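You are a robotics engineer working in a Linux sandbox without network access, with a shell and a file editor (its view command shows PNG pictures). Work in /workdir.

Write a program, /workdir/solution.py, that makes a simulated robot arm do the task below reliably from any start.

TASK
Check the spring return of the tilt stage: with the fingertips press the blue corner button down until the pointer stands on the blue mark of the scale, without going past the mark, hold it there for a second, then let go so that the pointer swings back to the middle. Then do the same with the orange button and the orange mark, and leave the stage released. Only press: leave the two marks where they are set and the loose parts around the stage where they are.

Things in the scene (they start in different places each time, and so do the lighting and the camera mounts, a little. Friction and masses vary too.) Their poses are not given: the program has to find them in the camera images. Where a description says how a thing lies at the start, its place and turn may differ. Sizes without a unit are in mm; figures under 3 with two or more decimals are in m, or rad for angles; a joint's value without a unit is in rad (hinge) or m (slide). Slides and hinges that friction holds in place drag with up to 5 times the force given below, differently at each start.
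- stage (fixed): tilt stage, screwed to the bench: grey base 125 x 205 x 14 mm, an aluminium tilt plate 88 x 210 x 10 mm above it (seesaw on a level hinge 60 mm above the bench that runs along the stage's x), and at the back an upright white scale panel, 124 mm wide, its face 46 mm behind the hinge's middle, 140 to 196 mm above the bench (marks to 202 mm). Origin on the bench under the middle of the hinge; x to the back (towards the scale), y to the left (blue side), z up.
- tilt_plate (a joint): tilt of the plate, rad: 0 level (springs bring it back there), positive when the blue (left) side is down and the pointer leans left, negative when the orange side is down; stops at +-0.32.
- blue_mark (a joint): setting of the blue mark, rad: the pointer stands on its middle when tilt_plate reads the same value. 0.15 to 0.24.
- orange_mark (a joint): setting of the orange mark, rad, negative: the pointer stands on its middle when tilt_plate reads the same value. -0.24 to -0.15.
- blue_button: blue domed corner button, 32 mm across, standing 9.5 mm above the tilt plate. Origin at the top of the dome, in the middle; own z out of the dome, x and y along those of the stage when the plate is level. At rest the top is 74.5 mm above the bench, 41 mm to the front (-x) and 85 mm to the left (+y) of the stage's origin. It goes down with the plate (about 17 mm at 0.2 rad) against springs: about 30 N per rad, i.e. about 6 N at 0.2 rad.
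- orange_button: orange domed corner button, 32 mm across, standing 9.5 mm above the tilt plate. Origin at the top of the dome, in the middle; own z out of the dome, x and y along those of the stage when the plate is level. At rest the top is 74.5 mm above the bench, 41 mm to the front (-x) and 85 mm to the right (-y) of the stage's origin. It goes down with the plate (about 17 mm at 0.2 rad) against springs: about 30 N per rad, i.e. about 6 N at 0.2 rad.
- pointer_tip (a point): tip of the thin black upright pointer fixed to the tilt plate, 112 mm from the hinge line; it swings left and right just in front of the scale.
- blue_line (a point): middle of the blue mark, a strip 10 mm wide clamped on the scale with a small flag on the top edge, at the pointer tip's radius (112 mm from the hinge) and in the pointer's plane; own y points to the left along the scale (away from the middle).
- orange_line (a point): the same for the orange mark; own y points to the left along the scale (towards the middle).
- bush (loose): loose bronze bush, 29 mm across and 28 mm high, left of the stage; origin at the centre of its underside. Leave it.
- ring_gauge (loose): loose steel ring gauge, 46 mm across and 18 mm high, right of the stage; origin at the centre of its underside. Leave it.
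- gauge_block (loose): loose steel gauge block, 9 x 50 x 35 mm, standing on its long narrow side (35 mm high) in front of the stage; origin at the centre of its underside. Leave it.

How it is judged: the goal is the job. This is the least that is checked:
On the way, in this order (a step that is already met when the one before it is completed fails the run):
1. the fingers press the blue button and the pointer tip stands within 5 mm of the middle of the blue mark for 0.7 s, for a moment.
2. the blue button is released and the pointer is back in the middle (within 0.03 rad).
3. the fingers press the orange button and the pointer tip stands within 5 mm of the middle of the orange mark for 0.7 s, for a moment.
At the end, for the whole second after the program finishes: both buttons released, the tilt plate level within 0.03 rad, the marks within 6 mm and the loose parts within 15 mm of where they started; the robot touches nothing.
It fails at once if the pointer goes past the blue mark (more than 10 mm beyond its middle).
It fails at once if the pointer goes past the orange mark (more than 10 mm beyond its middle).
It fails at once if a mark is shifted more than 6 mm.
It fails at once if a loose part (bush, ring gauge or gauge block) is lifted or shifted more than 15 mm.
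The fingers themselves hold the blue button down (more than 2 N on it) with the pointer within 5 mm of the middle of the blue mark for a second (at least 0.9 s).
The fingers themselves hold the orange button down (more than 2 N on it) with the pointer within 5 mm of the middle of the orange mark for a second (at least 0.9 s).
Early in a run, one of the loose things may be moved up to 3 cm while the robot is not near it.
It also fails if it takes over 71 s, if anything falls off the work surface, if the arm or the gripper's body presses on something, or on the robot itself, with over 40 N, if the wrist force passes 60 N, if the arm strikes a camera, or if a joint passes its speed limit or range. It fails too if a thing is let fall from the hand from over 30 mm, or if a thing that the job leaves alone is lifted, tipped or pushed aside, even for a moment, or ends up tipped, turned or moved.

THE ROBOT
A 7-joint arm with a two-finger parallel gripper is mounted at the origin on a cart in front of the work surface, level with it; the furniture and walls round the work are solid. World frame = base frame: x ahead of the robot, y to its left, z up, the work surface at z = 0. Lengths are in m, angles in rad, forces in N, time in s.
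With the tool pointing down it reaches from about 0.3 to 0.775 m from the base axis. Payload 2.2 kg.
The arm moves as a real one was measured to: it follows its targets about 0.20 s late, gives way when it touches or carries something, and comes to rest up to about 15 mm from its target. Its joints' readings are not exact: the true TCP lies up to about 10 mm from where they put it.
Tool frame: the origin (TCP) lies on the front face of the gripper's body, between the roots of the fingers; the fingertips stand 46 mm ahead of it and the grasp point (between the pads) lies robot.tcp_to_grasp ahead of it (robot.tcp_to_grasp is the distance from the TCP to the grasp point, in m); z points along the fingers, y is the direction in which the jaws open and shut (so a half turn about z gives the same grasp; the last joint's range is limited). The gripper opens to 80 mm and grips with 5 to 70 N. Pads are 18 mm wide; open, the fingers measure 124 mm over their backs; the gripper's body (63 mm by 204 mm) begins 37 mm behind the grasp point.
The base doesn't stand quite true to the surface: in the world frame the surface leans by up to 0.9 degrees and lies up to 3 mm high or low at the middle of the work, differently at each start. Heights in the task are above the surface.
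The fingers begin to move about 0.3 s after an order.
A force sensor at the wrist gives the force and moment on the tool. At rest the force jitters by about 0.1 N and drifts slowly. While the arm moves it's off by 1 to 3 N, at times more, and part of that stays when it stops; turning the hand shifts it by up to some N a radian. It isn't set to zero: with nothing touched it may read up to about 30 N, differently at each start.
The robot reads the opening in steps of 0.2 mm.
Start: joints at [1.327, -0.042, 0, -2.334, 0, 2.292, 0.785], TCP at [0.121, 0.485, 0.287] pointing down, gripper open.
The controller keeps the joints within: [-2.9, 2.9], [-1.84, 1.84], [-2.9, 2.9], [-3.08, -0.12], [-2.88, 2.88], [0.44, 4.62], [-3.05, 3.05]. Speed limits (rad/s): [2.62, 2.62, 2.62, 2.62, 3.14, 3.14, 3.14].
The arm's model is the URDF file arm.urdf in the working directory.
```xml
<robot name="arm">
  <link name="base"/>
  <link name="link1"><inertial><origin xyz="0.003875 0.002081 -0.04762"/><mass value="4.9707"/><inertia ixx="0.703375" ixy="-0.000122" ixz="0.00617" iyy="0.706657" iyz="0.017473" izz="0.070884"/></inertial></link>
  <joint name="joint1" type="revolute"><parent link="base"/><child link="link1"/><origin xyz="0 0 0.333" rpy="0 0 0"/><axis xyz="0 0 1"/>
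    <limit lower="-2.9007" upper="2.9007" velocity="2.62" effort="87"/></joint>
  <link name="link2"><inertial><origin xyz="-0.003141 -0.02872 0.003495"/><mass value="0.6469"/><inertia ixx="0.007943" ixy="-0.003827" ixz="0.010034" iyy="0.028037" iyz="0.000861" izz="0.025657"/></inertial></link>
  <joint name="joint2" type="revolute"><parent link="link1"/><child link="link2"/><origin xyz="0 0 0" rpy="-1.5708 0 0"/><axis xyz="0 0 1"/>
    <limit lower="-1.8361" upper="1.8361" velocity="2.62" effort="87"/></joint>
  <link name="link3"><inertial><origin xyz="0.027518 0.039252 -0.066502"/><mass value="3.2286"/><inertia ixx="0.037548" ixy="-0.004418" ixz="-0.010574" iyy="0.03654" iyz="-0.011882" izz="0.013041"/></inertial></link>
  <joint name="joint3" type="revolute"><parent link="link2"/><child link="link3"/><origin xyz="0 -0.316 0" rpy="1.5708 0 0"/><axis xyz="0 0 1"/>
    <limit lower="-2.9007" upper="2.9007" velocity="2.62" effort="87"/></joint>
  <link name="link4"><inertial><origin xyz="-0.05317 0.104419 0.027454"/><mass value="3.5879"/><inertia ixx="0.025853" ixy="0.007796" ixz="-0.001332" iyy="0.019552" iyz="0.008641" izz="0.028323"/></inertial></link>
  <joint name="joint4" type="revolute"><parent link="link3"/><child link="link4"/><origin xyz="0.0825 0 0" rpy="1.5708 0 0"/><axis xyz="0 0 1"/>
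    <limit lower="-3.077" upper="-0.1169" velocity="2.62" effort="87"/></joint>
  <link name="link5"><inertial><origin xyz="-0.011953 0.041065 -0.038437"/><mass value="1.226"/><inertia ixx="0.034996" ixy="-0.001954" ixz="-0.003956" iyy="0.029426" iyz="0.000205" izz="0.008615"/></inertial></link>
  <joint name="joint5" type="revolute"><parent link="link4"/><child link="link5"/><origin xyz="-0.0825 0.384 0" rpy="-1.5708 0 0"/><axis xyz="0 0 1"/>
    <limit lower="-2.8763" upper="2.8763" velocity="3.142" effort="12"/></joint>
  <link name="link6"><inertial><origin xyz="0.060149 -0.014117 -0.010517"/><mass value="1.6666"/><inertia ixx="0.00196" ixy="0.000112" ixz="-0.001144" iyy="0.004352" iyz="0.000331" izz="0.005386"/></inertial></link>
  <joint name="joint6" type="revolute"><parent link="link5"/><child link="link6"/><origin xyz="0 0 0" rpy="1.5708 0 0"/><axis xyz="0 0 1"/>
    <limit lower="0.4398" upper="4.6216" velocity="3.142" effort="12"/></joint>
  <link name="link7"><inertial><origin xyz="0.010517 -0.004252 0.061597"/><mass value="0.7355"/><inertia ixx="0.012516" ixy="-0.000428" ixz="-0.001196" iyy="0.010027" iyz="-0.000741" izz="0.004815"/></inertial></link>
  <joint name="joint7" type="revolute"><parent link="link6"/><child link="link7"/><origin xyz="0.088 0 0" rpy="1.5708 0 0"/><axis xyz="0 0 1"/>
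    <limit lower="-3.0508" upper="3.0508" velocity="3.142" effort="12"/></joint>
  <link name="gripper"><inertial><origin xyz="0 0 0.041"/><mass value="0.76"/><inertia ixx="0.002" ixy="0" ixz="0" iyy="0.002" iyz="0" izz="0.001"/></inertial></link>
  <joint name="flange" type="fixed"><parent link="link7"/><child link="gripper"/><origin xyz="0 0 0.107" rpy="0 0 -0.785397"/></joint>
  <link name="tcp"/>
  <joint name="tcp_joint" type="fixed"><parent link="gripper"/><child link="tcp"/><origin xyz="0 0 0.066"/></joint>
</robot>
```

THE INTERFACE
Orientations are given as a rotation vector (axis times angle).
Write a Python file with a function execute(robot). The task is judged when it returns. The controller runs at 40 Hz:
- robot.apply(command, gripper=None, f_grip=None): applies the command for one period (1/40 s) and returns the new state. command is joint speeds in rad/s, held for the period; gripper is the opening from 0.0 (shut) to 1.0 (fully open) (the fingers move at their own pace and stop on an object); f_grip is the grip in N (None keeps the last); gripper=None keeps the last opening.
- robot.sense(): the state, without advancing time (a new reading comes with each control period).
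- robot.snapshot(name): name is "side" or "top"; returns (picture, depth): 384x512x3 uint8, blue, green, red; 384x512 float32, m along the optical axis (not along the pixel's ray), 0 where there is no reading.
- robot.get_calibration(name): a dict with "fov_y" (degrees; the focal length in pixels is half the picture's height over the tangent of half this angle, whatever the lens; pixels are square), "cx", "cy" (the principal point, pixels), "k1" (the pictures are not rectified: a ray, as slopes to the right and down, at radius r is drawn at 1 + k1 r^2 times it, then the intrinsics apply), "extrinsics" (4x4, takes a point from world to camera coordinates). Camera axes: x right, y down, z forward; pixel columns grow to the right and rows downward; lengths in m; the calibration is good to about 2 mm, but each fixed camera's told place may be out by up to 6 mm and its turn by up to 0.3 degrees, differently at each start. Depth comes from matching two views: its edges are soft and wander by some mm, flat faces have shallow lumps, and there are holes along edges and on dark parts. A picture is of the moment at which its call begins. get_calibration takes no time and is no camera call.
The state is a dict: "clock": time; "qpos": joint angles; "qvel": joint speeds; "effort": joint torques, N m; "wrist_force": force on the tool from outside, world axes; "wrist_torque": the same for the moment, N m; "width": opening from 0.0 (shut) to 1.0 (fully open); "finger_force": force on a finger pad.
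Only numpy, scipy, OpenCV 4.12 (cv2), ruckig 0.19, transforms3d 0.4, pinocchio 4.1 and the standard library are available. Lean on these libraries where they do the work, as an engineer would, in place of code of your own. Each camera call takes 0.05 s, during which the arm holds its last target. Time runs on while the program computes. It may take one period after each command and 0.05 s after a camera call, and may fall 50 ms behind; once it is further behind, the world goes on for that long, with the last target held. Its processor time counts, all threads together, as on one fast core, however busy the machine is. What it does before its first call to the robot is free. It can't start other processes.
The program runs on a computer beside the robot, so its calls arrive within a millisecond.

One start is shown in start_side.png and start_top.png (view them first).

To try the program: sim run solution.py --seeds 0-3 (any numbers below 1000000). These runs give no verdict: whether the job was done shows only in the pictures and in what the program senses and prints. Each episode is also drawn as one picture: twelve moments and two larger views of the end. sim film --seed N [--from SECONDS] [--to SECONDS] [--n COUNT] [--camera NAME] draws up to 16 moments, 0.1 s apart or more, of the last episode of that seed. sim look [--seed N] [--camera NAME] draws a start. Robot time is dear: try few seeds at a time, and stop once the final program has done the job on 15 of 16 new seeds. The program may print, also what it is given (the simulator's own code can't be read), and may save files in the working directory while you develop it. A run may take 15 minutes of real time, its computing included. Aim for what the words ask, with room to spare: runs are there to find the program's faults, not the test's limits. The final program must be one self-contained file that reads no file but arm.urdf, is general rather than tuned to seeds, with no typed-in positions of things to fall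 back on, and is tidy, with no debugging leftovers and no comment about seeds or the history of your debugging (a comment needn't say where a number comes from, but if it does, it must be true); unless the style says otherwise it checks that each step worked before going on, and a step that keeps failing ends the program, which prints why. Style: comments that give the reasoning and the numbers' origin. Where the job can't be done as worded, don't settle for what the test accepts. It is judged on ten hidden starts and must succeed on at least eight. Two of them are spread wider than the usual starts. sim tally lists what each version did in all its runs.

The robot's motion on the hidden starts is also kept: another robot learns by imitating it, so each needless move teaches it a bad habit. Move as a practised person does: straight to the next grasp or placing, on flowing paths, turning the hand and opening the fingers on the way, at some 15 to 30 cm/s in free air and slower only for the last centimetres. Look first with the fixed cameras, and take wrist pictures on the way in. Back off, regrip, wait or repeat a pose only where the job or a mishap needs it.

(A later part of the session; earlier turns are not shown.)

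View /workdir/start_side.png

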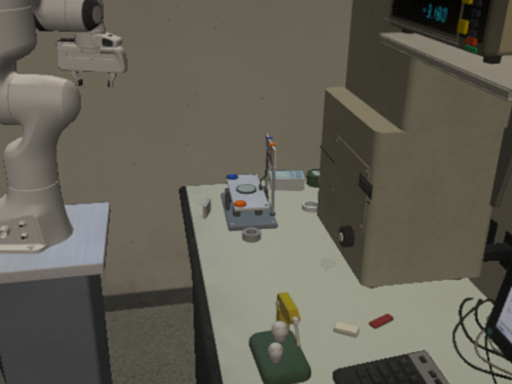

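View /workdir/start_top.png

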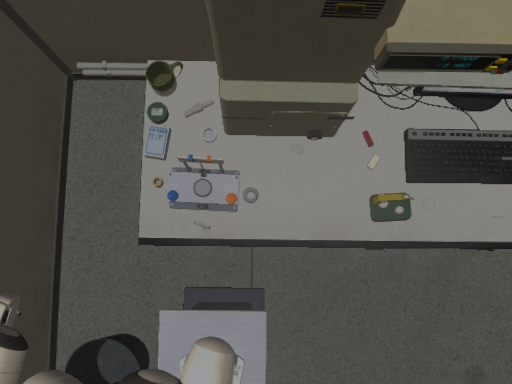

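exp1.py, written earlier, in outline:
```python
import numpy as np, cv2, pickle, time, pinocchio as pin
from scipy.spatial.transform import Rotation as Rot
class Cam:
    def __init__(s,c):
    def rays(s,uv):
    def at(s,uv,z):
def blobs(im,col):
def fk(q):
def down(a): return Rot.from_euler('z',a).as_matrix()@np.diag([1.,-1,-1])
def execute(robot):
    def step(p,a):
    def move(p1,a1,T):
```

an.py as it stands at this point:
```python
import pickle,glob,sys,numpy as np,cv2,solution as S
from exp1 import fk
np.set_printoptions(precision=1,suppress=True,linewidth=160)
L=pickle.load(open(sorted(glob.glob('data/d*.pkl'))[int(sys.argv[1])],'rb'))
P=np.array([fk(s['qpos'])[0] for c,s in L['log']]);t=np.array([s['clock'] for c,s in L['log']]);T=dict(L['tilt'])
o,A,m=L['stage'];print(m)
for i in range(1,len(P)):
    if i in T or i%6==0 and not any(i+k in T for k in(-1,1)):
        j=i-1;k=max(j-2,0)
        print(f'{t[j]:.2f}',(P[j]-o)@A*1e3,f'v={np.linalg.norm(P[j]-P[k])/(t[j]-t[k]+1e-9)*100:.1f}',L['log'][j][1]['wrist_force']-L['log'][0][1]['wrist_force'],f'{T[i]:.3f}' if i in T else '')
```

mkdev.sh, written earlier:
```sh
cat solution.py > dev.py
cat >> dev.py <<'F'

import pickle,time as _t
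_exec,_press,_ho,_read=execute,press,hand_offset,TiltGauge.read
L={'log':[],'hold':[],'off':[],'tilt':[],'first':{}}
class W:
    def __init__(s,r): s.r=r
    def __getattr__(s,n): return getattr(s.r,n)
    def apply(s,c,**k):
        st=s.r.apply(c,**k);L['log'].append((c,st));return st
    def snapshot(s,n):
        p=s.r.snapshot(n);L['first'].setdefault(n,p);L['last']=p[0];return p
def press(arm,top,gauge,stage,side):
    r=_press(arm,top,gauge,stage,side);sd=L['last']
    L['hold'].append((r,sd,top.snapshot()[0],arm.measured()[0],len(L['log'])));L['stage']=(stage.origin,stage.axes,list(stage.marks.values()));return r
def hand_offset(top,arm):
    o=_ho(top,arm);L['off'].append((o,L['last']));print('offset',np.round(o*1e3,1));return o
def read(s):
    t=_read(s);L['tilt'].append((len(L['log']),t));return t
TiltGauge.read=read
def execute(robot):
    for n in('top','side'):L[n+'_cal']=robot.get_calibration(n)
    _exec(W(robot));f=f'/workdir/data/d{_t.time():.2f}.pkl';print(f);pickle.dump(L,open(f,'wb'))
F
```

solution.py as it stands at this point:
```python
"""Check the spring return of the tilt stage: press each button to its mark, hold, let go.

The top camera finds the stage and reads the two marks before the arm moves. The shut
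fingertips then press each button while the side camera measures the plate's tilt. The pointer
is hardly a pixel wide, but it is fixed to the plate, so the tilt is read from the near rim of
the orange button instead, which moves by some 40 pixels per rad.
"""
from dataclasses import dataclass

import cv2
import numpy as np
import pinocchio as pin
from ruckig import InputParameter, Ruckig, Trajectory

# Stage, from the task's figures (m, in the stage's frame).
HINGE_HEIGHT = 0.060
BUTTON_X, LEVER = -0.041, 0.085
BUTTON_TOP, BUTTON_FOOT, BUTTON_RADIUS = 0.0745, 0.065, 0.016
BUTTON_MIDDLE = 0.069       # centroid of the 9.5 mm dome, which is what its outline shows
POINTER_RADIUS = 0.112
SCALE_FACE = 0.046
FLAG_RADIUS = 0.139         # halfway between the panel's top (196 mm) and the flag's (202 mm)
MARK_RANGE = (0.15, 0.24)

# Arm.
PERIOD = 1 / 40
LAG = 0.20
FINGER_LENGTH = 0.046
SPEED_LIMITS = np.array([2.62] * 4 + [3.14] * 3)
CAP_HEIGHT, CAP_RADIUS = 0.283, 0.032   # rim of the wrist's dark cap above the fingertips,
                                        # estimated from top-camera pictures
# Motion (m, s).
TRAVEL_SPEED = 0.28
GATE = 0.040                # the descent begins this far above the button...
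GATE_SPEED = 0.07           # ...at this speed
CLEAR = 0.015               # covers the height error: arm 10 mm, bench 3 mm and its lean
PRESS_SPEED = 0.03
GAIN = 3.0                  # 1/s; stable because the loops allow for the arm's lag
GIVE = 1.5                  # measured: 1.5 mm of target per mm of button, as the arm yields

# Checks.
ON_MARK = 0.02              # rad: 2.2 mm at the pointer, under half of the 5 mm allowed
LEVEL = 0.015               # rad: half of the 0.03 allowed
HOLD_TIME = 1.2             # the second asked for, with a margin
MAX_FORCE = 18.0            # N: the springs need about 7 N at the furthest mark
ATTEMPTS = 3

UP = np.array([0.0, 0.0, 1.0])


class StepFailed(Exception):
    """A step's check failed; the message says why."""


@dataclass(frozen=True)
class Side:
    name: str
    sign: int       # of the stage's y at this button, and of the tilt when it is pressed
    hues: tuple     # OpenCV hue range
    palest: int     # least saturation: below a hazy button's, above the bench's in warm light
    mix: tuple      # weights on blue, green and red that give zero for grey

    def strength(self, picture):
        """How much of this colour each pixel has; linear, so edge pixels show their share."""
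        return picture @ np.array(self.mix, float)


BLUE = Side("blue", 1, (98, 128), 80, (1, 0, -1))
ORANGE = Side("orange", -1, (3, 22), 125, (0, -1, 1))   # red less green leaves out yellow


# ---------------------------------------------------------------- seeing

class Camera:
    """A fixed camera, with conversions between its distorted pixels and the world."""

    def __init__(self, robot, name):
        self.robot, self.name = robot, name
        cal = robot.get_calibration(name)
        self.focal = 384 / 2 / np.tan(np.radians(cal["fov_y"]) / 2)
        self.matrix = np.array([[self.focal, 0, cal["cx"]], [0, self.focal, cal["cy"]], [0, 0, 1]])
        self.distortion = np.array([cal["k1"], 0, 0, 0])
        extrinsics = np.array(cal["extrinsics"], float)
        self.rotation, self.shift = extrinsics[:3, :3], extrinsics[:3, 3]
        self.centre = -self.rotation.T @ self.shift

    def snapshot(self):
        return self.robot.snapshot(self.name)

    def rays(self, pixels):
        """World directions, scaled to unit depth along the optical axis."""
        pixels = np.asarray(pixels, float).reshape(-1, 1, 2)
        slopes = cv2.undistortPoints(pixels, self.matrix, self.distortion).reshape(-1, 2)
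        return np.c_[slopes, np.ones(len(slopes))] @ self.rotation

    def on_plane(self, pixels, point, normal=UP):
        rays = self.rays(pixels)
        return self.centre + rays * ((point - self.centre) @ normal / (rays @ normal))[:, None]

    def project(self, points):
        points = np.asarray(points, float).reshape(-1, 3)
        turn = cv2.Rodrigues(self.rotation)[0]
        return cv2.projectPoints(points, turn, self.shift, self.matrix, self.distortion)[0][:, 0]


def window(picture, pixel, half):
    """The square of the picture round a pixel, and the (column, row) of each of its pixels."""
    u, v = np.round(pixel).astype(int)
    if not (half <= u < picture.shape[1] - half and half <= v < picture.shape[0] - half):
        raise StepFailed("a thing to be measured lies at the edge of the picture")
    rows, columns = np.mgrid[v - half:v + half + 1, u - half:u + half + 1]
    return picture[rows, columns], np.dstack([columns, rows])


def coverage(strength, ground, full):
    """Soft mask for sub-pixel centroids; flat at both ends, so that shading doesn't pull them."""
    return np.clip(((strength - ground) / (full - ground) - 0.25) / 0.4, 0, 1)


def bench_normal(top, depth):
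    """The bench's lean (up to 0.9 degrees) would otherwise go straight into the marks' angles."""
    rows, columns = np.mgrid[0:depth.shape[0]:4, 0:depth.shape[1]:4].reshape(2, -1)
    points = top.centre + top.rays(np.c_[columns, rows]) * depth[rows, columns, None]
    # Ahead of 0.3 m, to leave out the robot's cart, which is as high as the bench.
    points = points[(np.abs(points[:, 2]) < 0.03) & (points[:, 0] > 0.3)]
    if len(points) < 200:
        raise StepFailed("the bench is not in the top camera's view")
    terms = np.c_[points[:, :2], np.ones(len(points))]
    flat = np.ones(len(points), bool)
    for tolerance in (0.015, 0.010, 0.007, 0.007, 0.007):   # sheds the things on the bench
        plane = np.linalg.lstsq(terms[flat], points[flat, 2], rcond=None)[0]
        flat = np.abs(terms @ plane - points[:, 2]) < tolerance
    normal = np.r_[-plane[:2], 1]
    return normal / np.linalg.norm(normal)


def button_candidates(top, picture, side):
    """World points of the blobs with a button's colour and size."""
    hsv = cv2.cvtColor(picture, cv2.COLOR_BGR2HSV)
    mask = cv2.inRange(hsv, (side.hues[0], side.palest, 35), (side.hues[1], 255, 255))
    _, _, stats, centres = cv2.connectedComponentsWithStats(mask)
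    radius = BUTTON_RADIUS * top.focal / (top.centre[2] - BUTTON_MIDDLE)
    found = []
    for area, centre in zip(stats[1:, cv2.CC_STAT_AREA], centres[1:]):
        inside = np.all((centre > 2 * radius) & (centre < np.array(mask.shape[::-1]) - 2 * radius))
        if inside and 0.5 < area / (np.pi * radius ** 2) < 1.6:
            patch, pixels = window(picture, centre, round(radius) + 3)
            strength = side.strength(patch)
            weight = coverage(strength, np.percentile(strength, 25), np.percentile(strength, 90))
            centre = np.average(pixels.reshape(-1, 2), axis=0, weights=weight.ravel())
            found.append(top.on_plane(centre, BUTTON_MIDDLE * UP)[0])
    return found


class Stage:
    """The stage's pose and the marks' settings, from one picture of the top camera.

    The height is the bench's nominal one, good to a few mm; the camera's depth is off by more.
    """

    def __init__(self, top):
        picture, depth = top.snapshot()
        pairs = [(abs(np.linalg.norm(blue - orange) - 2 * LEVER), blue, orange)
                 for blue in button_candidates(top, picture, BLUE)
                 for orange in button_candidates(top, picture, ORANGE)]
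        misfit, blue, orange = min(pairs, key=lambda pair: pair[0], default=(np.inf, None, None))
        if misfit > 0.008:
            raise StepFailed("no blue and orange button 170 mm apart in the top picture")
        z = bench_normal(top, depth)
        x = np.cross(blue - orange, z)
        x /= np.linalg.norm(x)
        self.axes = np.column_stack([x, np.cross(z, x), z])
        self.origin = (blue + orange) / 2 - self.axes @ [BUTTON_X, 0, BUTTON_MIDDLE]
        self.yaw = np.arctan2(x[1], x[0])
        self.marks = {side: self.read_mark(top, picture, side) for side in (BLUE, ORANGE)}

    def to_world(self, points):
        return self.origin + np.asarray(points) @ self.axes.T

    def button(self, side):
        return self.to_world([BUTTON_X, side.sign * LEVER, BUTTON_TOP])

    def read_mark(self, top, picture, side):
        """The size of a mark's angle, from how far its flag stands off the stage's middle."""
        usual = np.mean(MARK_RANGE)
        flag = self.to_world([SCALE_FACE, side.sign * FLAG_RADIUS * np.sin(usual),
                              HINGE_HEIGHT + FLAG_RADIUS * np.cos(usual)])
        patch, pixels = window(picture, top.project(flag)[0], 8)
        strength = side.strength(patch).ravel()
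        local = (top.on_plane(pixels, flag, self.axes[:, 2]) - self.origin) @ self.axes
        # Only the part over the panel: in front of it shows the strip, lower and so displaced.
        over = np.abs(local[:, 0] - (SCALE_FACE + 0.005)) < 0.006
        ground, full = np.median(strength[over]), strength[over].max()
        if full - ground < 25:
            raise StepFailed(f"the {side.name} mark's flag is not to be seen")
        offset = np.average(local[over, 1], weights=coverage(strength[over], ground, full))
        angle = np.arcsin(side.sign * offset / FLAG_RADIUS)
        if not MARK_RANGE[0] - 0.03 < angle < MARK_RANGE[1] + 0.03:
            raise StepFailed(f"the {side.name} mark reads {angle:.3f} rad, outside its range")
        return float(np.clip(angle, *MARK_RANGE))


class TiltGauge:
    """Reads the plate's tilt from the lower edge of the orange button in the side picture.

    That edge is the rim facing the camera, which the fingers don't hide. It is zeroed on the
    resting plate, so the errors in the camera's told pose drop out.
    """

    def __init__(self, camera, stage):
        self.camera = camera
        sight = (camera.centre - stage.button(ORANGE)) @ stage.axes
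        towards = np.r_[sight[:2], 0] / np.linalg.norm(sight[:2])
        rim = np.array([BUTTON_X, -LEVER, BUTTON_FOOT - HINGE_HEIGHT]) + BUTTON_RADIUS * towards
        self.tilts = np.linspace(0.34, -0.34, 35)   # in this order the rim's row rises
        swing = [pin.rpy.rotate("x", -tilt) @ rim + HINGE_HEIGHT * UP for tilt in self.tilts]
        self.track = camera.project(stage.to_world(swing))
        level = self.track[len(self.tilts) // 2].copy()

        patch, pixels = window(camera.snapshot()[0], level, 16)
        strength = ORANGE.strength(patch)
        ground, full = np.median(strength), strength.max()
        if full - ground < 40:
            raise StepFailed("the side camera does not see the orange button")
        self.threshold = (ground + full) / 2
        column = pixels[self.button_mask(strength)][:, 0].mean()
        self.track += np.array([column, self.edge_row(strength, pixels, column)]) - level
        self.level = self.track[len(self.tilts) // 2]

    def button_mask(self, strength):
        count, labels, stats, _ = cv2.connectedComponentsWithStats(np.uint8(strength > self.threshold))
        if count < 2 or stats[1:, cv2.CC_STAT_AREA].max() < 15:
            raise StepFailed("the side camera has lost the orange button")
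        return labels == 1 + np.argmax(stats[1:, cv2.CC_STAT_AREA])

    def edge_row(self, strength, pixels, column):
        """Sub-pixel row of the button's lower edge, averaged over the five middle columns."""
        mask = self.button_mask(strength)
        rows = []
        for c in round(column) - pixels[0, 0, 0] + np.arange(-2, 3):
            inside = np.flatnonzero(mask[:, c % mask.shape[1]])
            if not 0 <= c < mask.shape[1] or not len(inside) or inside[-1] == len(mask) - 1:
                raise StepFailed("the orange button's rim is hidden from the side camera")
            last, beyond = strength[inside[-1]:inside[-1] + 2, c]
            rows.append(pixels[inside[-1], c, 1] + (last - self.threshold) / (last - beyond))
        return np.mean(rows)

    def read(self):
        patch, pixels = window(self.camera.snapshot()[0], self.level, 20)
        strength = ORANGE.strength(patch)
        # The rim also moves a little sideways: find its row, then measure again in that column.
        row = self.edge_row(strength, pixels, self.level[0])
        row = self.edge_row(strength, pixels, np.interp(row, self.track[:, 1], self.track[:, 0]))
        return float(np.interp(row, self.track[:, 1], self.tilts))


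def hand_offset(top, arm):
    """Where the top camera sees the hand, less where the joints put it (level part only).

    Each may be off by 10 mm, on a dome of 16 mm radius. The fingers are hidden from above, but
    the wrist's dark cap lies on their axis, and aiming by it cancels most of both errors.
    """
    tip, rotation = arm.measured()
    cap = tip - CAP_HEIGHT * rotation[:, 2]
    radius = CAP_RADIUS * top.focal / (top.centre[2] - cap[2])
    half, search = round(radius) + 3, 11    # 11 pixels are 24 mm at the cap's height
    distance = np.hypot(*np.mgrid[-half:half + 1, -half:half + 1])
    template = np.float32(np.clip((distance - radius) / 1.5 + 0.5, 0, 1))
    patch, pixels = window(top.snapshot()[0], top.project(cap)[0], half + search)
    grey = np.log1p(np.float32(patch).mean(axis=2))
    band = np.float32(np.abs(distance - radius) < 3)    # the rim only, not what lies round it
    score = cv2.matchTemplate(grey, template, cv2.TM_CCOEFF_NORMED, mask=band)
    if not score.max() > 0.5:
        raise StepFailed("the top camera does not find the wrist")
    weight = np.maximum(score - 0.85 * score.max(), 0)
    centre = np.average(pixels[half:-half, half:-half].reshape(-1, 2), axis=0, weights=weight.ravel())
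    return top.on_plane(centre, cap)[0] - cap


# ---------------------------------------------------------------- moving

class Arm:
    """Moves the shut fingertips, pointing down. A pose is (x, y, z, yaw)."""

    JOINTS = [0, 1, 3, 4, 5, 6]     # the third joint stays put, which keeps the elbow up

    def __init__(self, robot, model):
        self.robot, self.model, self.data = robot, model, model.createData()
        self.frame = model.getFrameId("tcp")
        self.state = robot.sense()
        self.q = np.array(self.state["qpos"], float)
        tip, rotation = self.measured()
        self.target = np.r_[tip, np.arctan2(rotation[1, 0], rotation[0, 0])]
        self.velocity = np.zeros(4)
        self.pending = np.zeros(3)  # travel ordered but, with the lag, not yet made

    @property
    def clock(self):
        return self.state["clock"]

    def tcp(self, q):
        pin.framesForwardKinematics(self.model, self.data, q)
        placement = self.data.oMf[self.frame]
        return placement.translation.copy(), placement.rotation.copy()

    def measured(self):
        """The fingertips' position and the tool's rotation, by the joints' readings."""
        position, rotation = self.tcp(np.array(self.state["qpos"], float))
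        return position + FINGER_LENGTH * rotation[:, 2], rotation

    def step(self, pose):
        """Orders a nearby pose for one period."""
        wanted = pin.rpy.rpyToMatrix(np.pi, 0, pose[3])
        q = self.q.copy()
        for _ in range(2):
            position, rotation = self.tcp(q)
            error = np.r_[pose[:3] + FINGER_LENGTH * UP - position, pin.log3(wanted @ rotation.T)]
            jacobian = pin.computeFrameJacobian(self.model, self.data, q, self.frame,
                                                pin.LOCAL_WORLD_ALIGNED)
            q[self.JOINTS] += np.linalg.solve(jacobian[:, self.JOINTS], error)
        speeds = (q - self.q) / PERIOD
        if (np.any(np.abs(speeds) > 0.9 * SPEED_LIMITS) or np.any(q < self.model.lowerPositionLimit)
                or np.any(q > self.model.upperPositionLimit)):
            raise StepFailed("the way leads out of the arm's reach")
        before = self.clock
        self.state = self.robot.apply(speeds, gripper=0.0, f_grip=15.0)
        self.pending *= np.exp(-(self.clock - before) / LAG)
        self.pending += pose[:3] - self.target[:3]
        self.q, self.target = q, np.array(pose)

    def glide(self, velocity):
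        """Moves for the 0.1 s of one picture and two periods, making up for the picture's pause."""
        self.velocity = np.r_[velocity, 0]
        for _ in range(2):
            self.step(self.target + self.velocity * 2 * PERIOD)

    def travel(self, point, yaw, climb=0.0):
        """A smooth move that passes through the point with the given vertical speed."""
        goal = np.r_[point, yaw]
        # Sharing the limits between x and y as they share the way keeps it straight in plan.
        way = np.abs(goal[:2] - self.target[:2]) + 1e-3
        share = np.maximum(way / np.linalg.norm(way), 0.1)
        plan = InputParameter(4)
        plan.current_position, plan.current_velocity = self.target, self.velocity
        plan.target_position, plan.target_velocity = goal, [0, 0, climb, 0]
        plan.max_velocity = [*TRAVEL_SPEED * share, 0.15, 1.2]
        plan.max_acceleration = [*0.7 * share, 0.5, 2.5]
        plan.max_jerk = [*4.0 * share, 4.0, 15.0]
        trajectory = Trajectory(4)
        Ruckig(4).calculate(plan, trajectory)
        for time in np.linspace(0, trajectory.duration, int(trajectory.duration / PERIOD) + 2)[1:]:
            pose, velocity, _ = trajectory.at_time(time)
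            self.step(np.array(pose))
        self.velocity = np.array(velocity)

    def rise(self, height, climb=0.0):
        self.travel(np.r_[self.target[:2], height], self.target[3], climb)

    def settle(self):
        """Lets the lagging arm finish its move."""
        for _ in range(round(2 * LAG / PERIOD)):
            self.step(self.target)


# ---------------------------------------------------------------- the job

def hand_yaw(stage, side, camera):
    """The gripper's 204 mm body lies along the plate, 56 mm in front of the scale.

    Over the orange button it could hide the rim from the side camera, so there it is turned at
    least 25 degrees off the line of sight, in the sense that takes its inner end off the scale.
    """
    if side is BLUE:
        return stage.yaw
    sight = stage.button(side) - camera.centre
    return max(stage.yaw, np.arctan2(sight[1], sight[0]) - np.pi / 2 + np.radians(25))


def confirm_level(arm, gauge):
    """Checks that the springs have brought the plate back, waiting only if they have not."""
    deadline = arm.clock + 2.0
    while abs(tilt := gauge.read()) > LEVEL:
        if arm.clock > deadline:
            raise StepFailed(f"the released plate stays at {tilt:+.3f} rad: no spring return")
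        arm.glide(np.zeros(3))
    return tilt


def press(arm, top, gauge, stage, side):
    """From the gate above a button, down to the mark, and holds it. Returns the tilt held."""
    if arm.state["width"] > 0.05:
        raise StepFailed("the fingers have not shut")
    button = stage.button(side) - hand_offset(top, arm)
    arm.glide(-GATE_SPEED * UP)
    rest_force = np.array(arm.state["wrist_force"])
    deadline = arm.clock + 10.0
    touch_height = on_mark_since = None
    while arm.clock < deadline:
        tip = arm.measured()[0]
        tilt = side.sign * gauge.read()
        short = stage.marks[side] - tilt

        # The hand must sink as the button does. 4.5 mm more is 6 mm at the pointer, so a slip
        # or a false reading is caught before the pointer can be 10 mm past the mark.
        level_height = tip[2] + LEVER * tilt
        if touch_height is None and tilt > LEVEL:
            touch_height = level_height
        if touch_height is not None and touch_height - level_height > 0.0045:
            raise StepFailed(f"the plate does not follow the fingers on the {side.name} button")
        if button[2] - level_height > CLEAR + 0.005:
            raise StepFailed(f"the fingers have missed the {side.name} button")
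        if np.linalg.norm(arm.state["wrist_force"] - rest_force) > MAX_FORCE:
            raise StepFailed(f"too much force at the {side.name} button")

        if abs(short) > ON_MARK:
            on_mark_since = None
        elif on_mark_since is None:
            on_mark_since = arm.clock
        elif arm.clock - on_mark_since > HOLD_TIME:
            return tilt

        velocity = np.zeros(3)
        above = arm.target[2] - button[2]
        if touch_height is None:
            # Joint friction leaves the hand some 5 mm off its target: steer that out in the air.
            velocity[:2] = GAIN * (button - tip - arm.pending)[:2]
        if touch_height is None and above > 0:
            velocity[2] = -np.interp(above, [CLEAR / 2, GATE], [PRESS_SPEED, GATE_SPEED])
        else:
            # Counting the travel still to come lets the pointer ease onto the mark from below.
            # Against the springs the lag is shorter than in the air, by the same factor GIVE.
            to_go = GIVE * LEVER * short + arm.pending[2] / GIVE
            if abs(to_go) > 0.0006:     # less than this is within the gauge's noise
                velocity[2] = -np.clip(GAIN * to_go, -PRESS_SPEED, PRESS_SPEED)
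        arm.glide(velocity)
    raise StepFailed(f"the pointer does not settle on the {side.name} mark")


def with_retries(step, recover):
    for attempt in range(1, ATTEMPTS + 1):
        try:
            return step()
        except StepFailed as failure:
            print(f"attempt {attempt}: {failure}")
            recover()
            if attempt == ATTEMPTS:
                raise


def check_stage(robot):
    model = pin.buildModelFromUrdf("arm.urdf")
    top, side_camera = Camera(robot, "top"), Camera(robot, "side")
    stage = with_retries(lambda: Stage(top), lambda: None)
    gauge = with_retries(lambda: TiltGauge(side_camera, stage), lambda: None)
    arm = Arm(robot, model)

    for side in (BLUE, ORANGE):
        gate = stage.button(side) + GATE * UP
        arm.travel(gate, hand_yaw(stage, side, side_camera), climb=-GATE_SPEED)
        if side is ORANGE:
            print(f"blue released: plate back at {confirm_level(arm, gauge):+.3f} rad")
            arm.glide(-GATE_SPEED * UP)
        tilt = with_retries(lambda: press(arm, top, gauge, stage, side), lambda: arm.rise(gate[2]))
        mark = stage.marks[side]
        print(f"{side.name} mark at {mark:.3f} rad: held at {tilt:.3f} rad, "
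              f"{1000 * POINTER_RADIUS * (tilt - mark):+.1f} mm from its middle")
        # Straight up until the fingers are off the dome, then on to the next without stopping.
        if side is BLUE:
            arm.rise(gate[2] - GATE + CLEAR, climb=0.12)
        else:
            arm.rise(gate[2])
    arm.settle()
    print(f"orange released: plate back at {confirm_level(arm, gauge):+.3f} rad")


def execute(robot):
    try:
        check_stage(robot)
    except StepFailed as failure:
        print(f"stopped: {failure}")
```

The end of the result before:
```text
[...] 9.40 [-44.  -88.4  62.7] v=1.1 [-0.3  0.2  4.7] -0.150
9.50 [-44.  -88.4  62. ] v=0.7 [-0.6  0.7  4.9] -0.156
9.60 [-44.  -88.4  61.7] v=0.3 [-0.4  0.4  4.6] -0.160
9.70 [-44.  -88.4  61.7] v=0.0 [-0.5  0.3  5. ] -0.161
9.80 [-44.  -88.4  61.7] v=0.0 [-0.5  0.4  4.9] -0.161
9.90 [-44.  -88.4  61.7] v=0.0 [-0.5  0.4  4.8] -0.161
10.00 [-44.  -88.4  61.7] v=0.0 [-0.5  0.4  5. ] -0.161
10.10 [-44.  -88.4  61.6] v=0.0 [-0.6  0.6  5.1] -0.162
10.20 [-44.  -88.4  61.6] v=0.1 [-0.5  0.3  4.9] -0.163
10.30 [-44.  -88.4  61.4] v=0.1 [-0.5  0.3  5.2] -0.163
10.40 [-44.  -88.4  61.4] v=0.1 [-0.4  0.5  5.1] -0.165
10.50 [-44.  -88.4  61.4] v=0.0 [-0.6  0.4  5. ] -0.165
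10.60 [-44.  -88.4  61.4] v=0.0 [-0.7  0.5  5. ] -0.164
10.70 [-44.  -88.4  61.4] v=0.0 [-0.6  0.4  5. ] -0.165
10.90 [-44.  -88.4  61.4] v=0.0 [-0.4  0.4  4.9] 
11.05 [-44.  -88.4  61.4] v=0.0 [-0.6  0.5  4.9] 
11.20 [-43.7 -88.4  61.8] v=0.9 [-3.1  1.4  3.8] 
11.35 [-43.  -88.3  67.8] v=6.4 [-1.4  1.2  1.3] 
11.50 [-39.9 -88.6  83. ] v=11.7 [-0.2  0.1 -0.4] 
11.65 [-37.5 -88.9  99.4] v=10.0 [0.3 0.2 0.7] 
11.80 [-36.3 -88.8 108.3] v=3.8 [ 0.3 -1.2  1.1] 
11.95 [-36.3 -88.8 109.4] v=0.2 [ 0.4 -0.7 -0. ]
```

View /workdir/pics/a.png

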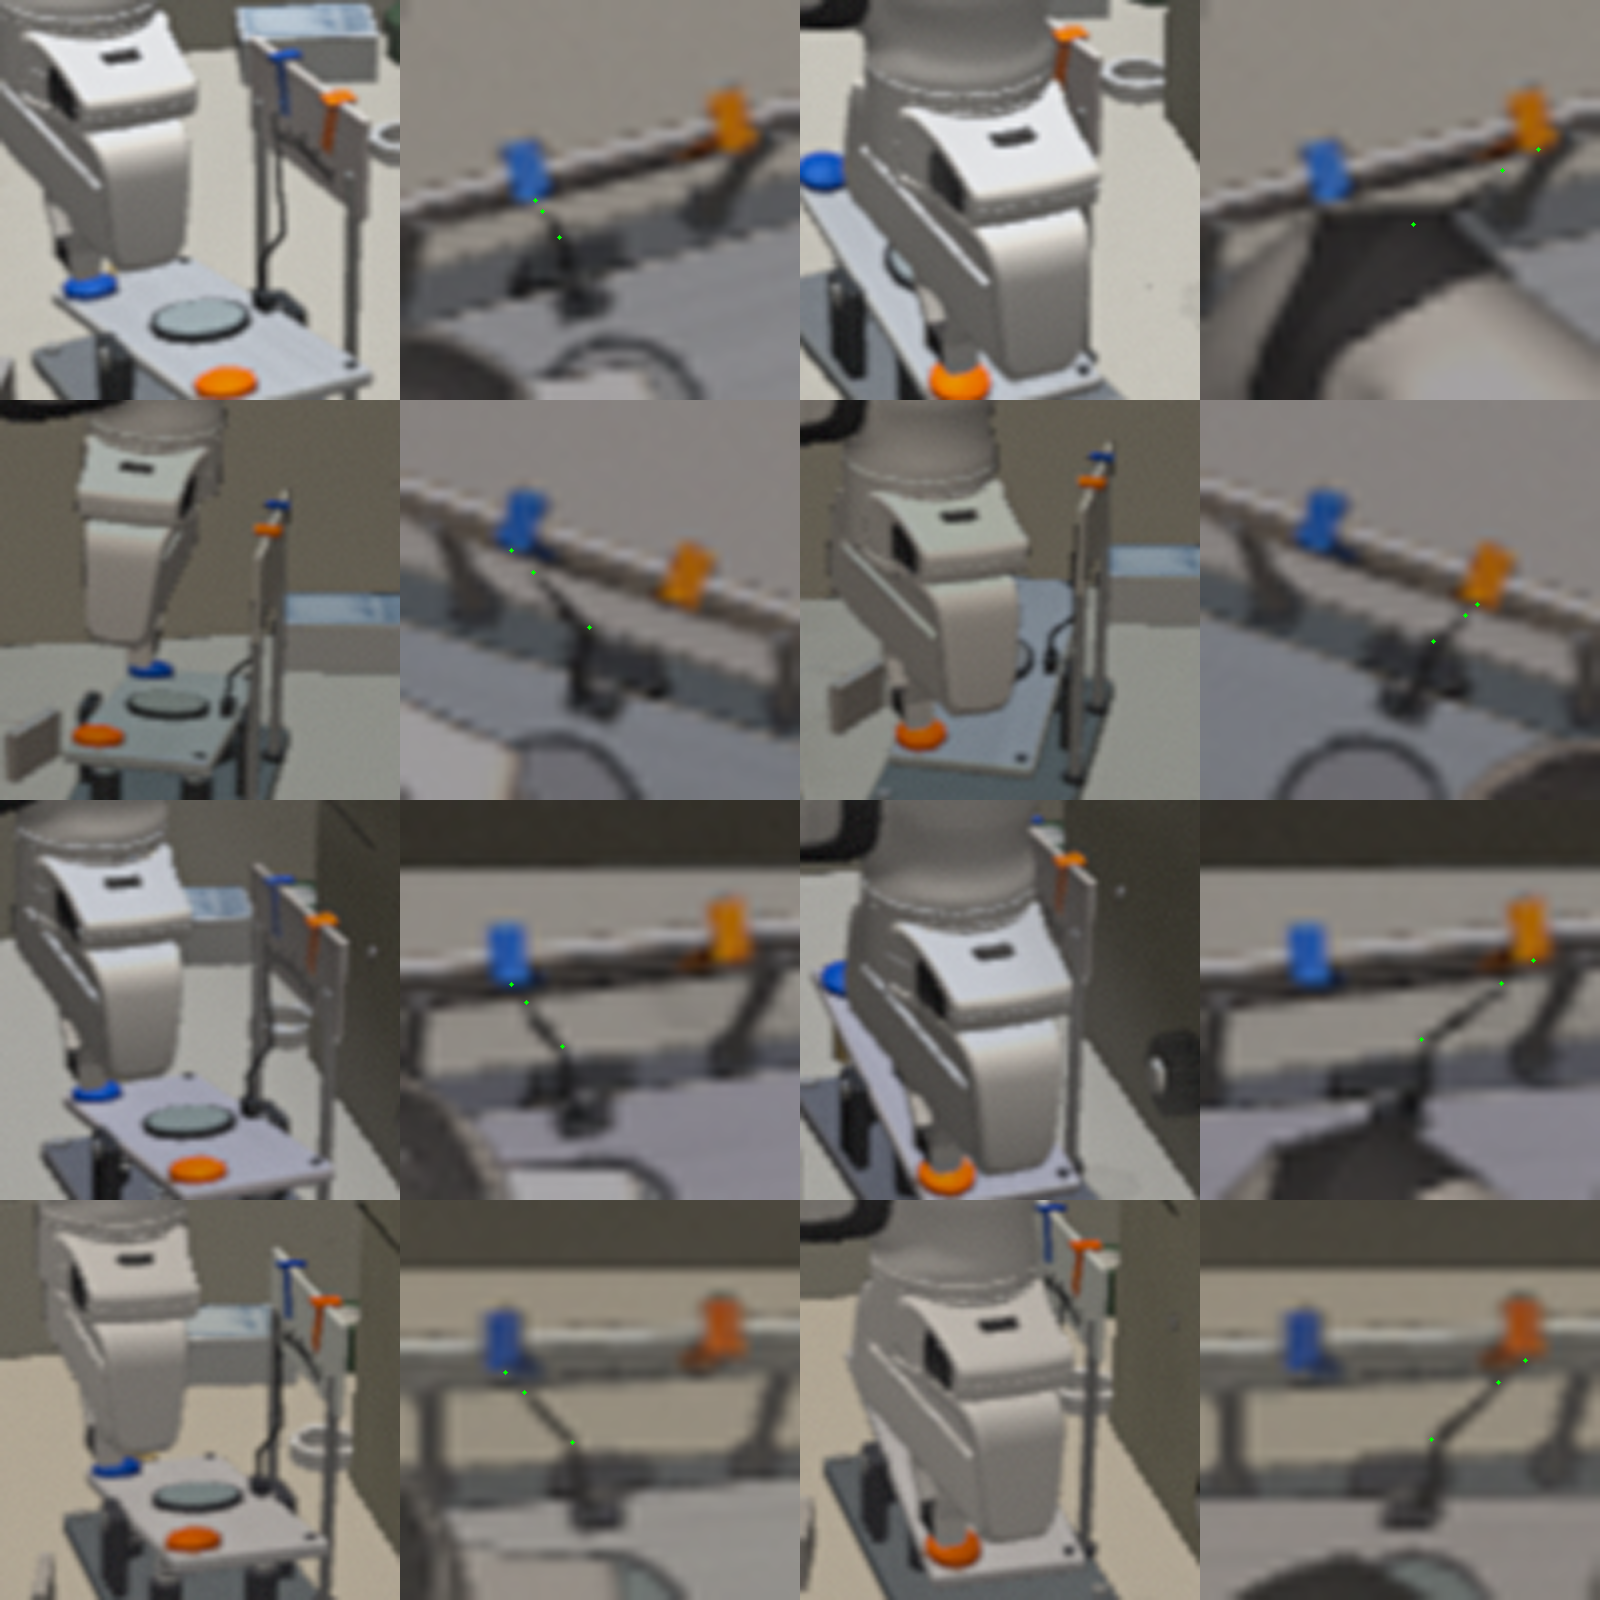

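```bash
cd /workdir; cat > px.py <<'E'
import pickle,glob,sys,numpy as np,cv2,solution as S
from scipy.ndimage import map_coordinates as mc
from exp1 import fk
class R:
    def __init__(s,d): s.d=d
    def get_calibration(s,n): return s.d[n+'_cal']
Ls=[pickle.load(open(f,'rb')) for f in sorted(glob.glob('data/d*.pkl'))]
xs=np.arange(.033,.045,.001);tot=0
def dark(top,g,o,A,th,x,r=np.linspace(.058,.088,12)):
    uv=top.project(o+np.c_[x+0*r,r*np.sin(th),.06+r*np.cos(th)]@A.T);d=uv[-1]-uv[0];n=np.array([-d[1],d[0]])/np.linalg.norm(d)*1.7
    f=lambda p:mc(g,p[:,::-1].T,order=3)
    return np.mean(np.minimum(f(uv+n),f(uv-n))-f(uv))
for L in Ls:
    top=S.Camera(R(L),'top');o,A,m=L['stage'];g=L['first']['top'][0].mean(2)
    s=np.array([dark(top,g,o,A,0,x) for x in xs]);tot+=s;print('cam in stage',np.round((top.centre-o)@A,2),np.round(s))
print(xs,np.round(tot))
for x in (.037,.038,.039):
  print(x)
  for L in Ls:
    top=S.Camera(R(L),'top');o,A,m=L['stage'];out=''
    for im,c,sg in [(L['first']['top'][0],0,1)]+[(h[2],h[0],sg) for h,sg in zip(L['hold'],(1,-1))]:
        g=im.mean(2);d=np.linspace(-.08,.08,33);s=np.array([dark(top,g,o,A,sg*(c+e),x) for e in d]);w=np.maximum(s-.5*s.max(),0)
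        out+=f' {w@d/w.sum():+.3f} (q{s.max():.0f})' if s.max()>5 else '  hidden     '
    print(out)
for L in Ls:
    P=np.array([fk(s['qpos'])[0] for c,s in L['log']]);T=np.array(L['tilt']);T=T[T[:,0]>0];z=P[T[:,0].astype(int)-1,2]
    print('lever',[round(-np.polyfit(sg*T[k,1],z[k],1)[0]*1e3,1) for sg in(1,-1) for k in [sg*T[:,1]>.02]])
E
python px.py
```

```text
cam in stage [-0.24 -0.01  1.42] [56. 62. 67. 70. 71. 70. 67. 63. 60. 57. 55. 51.]
cam in stage [-0.24 -0.03  1.43] [38. 42. 48. 55. 62. 68. 71. 72. 70. 66. 62. 57.]
cam in stage [-0.12  0.19  1.44] [  2.   5.   9.  16.  21.  18.   5. -16. -39. -59. -73. -75.]
cam in stage [-0.14 -0.13  1.44] [ 13.  13.  13.  14.  19.  26.  36.  42.  39.  27.   9. -11.]
cam in stage [-0.21  0.12  1.44] [  2.  14.  28.  41.  50.  55.  55.  47.  35.  21.   5. -12.]
cam in stage [-0.24  0.06  1.46] [47. 53. 57. 60. 62. 61. 58. 52. 45. 36. 27. 18.]
[0.033 0.034 0.035 0.036 0.037 0.038 0.039 0.04  0.041 0.042 0.043 0.044] [157. 189. 222. 256. 283. 299. 293. 261. 209. 149.  85.  28.]
0.037
 +0.003 (q71) -0.015 (q69) -0.019 (q63)
 -0.007 (q66) -0.037 (q72) -0.023 (q80)
 -0.004 (q21) -0.005 (q25) -0.011 (q18)
 -0.006 (q20) -0.026 (q33) -0.006 (q14)
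 +0.008 (q54) -0.004 (q70) -0.029 (q66)
 +0.000 (q62) -0.024 (q58) -0.026 (q68)
0.038
 +0.004 (q72) -0.005 (q68) -0.007 (q62)
 -0.005 (q70) -0.020 (q71) -0.011 (q85)
 -0.018 (q25) -0.006 (q29) +0.015 (q16)
 -0.003 (q27) -0.009 (q31) +0.001 (q16)
 +0.001 (q55) +0.005 (q71) -0.007 (q66)
 -0.003 (q61) -0.013 (q59) -0.010 (q67)
0.039
 +0.005 (q71) +0.005 (q68) +0.005 (q59)
 -0.003 (q71) -0.002 (q69) +0.000 (q88)
 -0.030 (q25) -0.007 (q33) +0.051 (q10)
 +0.001 (q36) +0.007 (q28) +0.009 (q20)
 -0.006 (q57) +0.014 (q71) +0.017 (q63)
 -0.006 (q60) -0.002 (q60) +0.008 (q66)
lever [np.float64(86.9), np.float64(87.0)]
lever [np.float64(87.3), np.float64(86.8)]
lever [np.float64(88.5), np.float64(86.0)]
lever [np.float64(85.8), np.float64(85.9)]
lever [np.float64(85.4), np.float64(86.5)]
lever [np.float64(87.4), np.float64(85.9)]
```

```bash
cd /workdir; cat > cl.py <<'E'
import pickle,glob,numpy as np,cv2,solution as S
from exp1 import fk
g=np.mgrid[-31.5:31.6:10.5,-102:102.1:6,-112:-45:11].reshape(3,-1).T/1e3
for f in sorted(glob.glob('data/d*.pkl')):
    L=pickle.load(open(f,'rb'));o,A,m=L['stage'];off=L['off'][0][0];best=(9,)
    for c,s in L['log']:
        p,R=fk(s['qpos']);Q=(p+off+g@R.T-o)@A
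        d=np.linalg.norm(np.maximum(np.maximum([.044,-.062,0]-Q,Q-[.055,.062,.202]),0),axis=1).min()
        best=min(best,(d,s['clock']))
    print(f[-12:],np.round(o,2),'yaw',round(np.degrees(np.arctan2(A[1,0],A[0,0]))),'turn',round(np.degrees(np.arctan2((A.T@R)[1,0],(A.T@R)[0,0]))),np.round(best,3),end=' ')
    for _,im in L['off']:
        r=14.6;h=18;D=np.hypot(*np.mgrid[-h:h+1,-h:h+1])
        sc=cv2.matchTemplate(np.log1p(np.float32(im[60:260,130:420]).mean(2)),np.float32(np.clip((D-r)/1.5+.5,0,1)),cv2.TM_CCOEFF_NORMED,mask=np.float32(abs(D-r)<3));print(round(float(np.nanmax(sc[np.isfinite(sc)])),2),end=' ')
    print()
E
python cl.py
```

View /workdir/pics/film_9_103.png

```text
15632.41.pkl [ 0.58 -0.01 -0.  ] yaw 18 turn -1 [ 0.041 12.475] 0.82 0.87 
15641.54.pkl [ 0.58 -0.15 -0.  ] yaw -20 turn 35 [0.016 8.175] 0.82 0.86 
15892.25.pkl [ 0.49 -0.27  0.  ] yaw 15 turn -1 [ 0.043 12.875] 0.76 0.87 
15993.75.pkl [ 0.5  -0.04  0.  ] yaw -19 turn 36 [0.014 7.2  ] 0.87 0.85 
16122.67.pkl [ 0.57 -0.21 -0.  ] yaw 6 turn 3 [0.043 7.475] 0.81 0.88 
16238.34.pkl [ 0.56 -0.15  0.  ] yaw 3 turn 8 [0.042 7.4  ] 0.87 0.9
```

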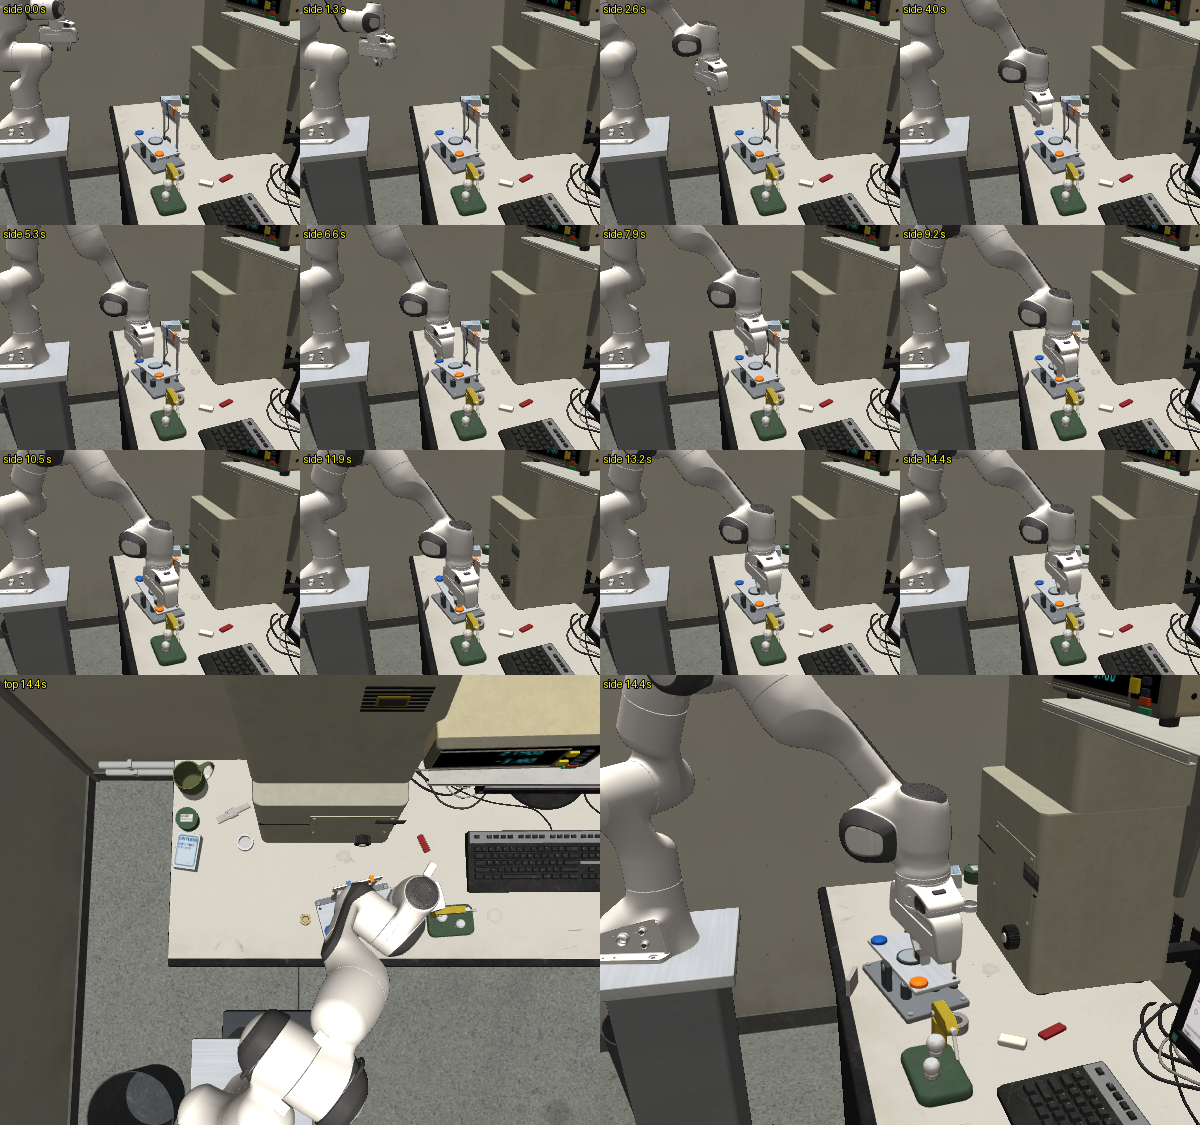

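```bash
cd /workdir; python - <<'E'
s=open('solution.py').read()
def rep(a,b):
    global s
    assert s.count(a)==1,a
    s=s.replace(a,b)
a=s.index('def hand_yaw');b=s.index('def confirm_level')
s=s[:a]+'''def hand_yaw(stage, side, camera):
    """The gripper's 204 mm body lies along the plate, 55 mm in front of the scale.

    Over the orange button it could hide the rim from the side camera, so there it is kept 25
    degrees off the line of sight. A clockwise turn swings its inner end towards the pointer, so
    that way is taken only for up to 12 degrees, which uses 21 mm of the room.
    """
    if side is BLUE:
        return stage.yaw
    sight = stage.button(side) - camera.centre
    in_line = np.arctan2(sight[1], sight[0]) - np.pi / 2
    clockwise, anticlockwise = in_line - np.radians(25), in_line + np.radians(25)
    if stage.yaw - clockwise < np.radians(12):
        return min(stage.yaw, clockwise)
    return max(stage.yaw, anticlockwise)


'''+s[b:]
rep('''        self.travel(np.r_[self.target[:2], height], self.target[3], climb)
''','''        """Straight up. Joint friction was seen to carry a rising hand about 10 mm outwards,
        towards the scale, so the target is drawn in by as much."""
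        place = self.target[:2] * (1 - 0.010 / np.linalg.norm(self.target[:2]))
        self.travel(np.r_[place, height], self.target[3], climb)
''')
rep('''    if not score.max() > 0.5:
        raise StepFailed("the top camera does not find the wrist")
''','''    if not score.max() > 0.5:   # a true match scores about 0.8
        print("the top camera does not find the wrist: aiming by the joints alone")
        return np.zeros(3)
''')
rep('''def with_retries(step, recover):
''','''def with_retries(step, recover=lambda: None):
    """Runs a step, recovering after each failure; the last failure ends the program."""
''')
rep("Stage(top), lambda: None)","Stage(top))");rep("stage), lambda: None)","stage))")
open('solution.py','w').write(s)
E
cat > mock.py <<'E'
import numpy as np,solution as S,pinocchio as pin,itertools
M=pin.buildModelFromUrdf('arm.urdf')
class R:
    def __init__(s): s.q=np.array([1.327,-.042,0,-2.334,0,2.292,.785]);s.t=0;s.m=0;s.lim=9
    def sense(s): return dict(qpos=s.q.copy(),clock=s.t)
    def apply(s,c,**k): s.q+=c/40;s.t+=.025;s.m=max(s.m,max(abs(c)/S.SPEED_LIMITS));s.lim=min(s.lim,min(s.q-M.lowerPositionLimit),min(M.upperPositionLimit-s.q));return s.sense()
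class C: centre=np.array([.26,-1.3,.66])
w=[]
for x,y,yaw in itertools.product((.42,.5,.62),(-.35,-.1,.15),np.radians([-35,-22,0,35])):
    st=S.Stage.__new__(S.Stage);st.origin=np.array([x,y,0]);st.yaw=yaw;st.axes=pin.rpy.rotate('z',yaw);r=R();a=S.Arm(r,M)
    for sd in(S.BLUE,S.ORANGE):
        a.travel(st.button(sd)+S.GATE*S.UP,S.hand_yaw(st,sd,C),-.07)
        for i in range(10):a.glide(-.07*S.UP)
        a.glide(np.zeros(3));a.rise(.09,.12)
    w.append((r.m,r.lim))
print(np.max(w,0),np.min(w,0))
E
python mock.py; sh mkdev.sh; sim run dev.py --seeds 100
cp dev.py dev2.py; cat >> dev2.py <<'E'
_r2=TiltGauge.read;N=[0]
def r3(s):
    t=_r2(s)
    if N[0]==0 and t>.06:
        return .06 if not N.append(0) and len(N)<8 else (N.__setitem__(0,1) or t)
    return t
TiltGauge.read=r3
E
sim run dev2.py --seeds 112; python cl.py | tail -2; python an.py -1 | sed -n '26,70p'
```

```text
seed 100: ran (14.2 s)
  peaks (forces smoothed over 0.04 s; joint_speed as a share of its limit): {'wrist_N': 9.23, 'joint_speed': 0.43}
  printed:
    offset [-1.  -8.4  0. ]
    blue mark at 0.240 rad: held at 0.237 rad, -0.3 mm from its middle
    blue released: plate back at +0.000 rad
    offset [-0.8 -9.7  0. ]
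    orange mark at 0.197 rad: held at 0.193 rad, -0.4 mm from its middle
    orange released: plate back at +0.000 rad
    /workdir/data/d1799216456.11.pkl
seed 100 drawn, picture: /workdir/pics/film_13_100.png
1 run
seed 112: ran (18.52 s)
  peaks (forces smoothed over 0.04 s; joint_speed as a share of its limit): {'wrist_N': 7.24, 'joint_speed': 0.48}
  printed:
    offset [ 2.6  7.6 -0. ]
    attempt 1: the plate does not follow the fingers on the blue button
    offset [3.3 7.  0. ]
    attempt 2: the plate does not follow the fingers on the blue button
    offset [3.2 7.  0. ]
    blue mark at 0.168 rad: held at 0.163 rad, -0.5 mm from its middle
    blue released: plate back at -0.000 rad
    offset [3.2 5.8 0. ]
    orange mark at 0.168 rad: held at 0.166 rad, -0.2 mm from its middle
    orange released: plate back at +0.000 rad
    /workdir/data/d1799216582.43.pkl
seed 112 drawn, picture: /workdir/pics/film_14_112.png
1 run
16456.11.pkl [ 0.51 -0.17 -0.  ] yaw -18 turn 34 [0.027 7.825] 0.86 0.89 
16582.43.pkl [ 0.5  -0.04  0.  ] yaw -19 turn 36 [ 0.02 12.35] 0.87 0.88 0.88 0.85 
3.50 [-45.   80.5  85.5] v=3.7 [ 0.3 -0.3 -0.5] 0.000
3.60 [-44.3  80.8  82.2] v=3.3 [-0.1 -0.2  0.7] 0.000
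3.70 [-43.7  80.8  79.2] v=3.1 [-0.4 -0.4 -0.3] 0.000
3.80 [-43.1  80.4  76.3] v=3.0 [-0.4 -0.7  0. ] 0.001
3.90 [-42.5  80.   73.6] v=2.8 [-0.1  0.   1. ] 0.019
4.00 [-42.3  80.   71.4] v=2.2 [-0.1  1.4  1.5] 0.045
4.10 [-42.3  80.2  69.4] v=2.0 [-0.7  1.4  2.5] 0.067
4.20 [-42.3  80.4  67.5] v=1.9 [-1.   1.5  3.8] 0.089
4.30 [-42.3  80.5  65.6] v=1.9 [-0.7  1.   4.5] 0.110
4.40 [-42.3  80.6  63.7] v=1.9 [-1.   1.1  4.1] 
4.55 [-42.3  80.6  61.2] v=1.4 [-1.6  1.9  5.4] 
4.70 [-42.3  80.7  60.5] v=0.0 [-1.9  1.2  5.4] 
4.85 [-41.9  80.8  61.6] v=1.6 [-4.8  0.2  4.2] 
5.00 [-40.2  81.   70. ] v=8.3 [-1.2 -0.7 -0.1] 
5.15 [-37.1  81.   86.6] v=12.0 [-1.2 -1.4  1.5] 
5.38 [-35.5  81.3 106.9] v=6.7 [-0.1 -0.9 -1. ] 0.000
5.47 [-36.6  80.8 108.5] v=2.0 [ 0.  -0.9  0.3] -0.000
5.58 [-39.7  79.3 106.1] v=4.2 [ 0.1 -0.5 -0.2] -0.000
5.67 [-43.5  77.4 102.7] v=5.5 [-0.6 -0.7  0.9] 0.000
5.78 [-45.8  76.2  98.7] v=4.8 [-0.3 -0.1  0.7] 0.000
5.88 [-46.7  75.6  94.3] v=4.5 [ 0.  -0.7 -0.9] 0.000
5.97 [-46.9  75.3  89.9] v=4.4 [-0.3 -0.8  0.2] -0.000
6.08 [-47.2  75.   85.7] v=4.2 [ 0.4 -0.9  0.4] 0.000
6.17 [-47.4  74.8  82.1] v=3.7 [-0.4 -0.4  0.3] 0.000
6.28 [-47.7  74.7  78.9] v=3.2 [ 0.2 -0.6  0.7] 0.000
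6.38 [-47.6  74.8  76.1] v=2.8 [-0.1 -0.3 -0.5] 0.000
6.47 [-47.1  75.   73.5] v=2.6 [-1.3 -0.3  0.9] 0.014
6.58 [-46.8  75.2  71.2] v=2.4 [-1.8  0.9  2.2] 0.042
6.67 [-46.6  75.4  69. ] v=2.2 [-2.5  1.2  2.4] 0.067
6.78 [-46.6  75.6  66.9] v=2.2 [-2.5  0.7  3.4] 0.092
6.88 [-46.6  75.7  64.9] v=2.1 [-3.   0.1  4.4] 0.116
7.05 [-46.6  75.8  61.7] v=1.7 [-2.7  0.5  5.3] 
7.20 [-46.6  75.8  59.9] v=0.8 [-3.1  1.1  5.4] 
7.35 [-46.5  75.9  59.9] v=0.3 [-4.   0.7  5.4] 
7.50 [-45.6  76.3  63.8] v=4.5 [-3.2 -1.4  2.7] 
7.65 [-42.2  77.5  77.5] v=11.3 [-0.1 -0.9 -1.2] 
7.80 [-39.7  78.5  95.1] v=11.4 [-0.  -0.2  0.8] 
7.95 [-38.5  79.  106.9] v=6.9 [-0.8 -0.8 -0.3] -0.000
8.05 [-38.9  78.8 108.7] v=1.8 [ 0.4 -0.3  0.6] 0.000
8.15 [-41.7  77.5 106.6] v=3.7 [-0.8 -0.8  0.2] 0.000
8.25 [-44.9  75.9 103.2] v=4.9 [ 0.3 -0.7 -0.2] 0.000
8.35 [-46.7  75.   99.1] v=4.6 [ 0.1 -0.7  0.2] 0.000
8.45 [-47.2  74.7  94.5] v=4.6 [-0.4 -1.   1.4] 0.000
8.55 [-47.6  74.5  89.9] v=4.7 [-0.6 -1.4  0.1] 0.000
8.65 [-47.9  74.3  85.6] v=4.3 [ 0.  -1.6 -0. ] 0.000
Traceback (most recent call last):
  File "/workdir/mock.py", line 12, in <module>
    a.travel(st.button(sd)+S.GATE*S.UP,S.hand_yaw(st,sd,C),-.07)
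    ~~~~~~~~^^^^^^^^^^^^^^^^^^^^^^^^^^^^^^^^^^^^^^^^^^^^^^^^^^^^
  File "/workdir/solution.py", line 354, in travel
    self.step(np.array(pose))
    ~~~~~~~~~^^^^^^^^^^^^^^^^
  File "/workdir/solution.py", line 325, in step
    raise StepFailed("the way leads out of the arm's reach")
solution.StepFailed: the way leads out of the arm's reach
```

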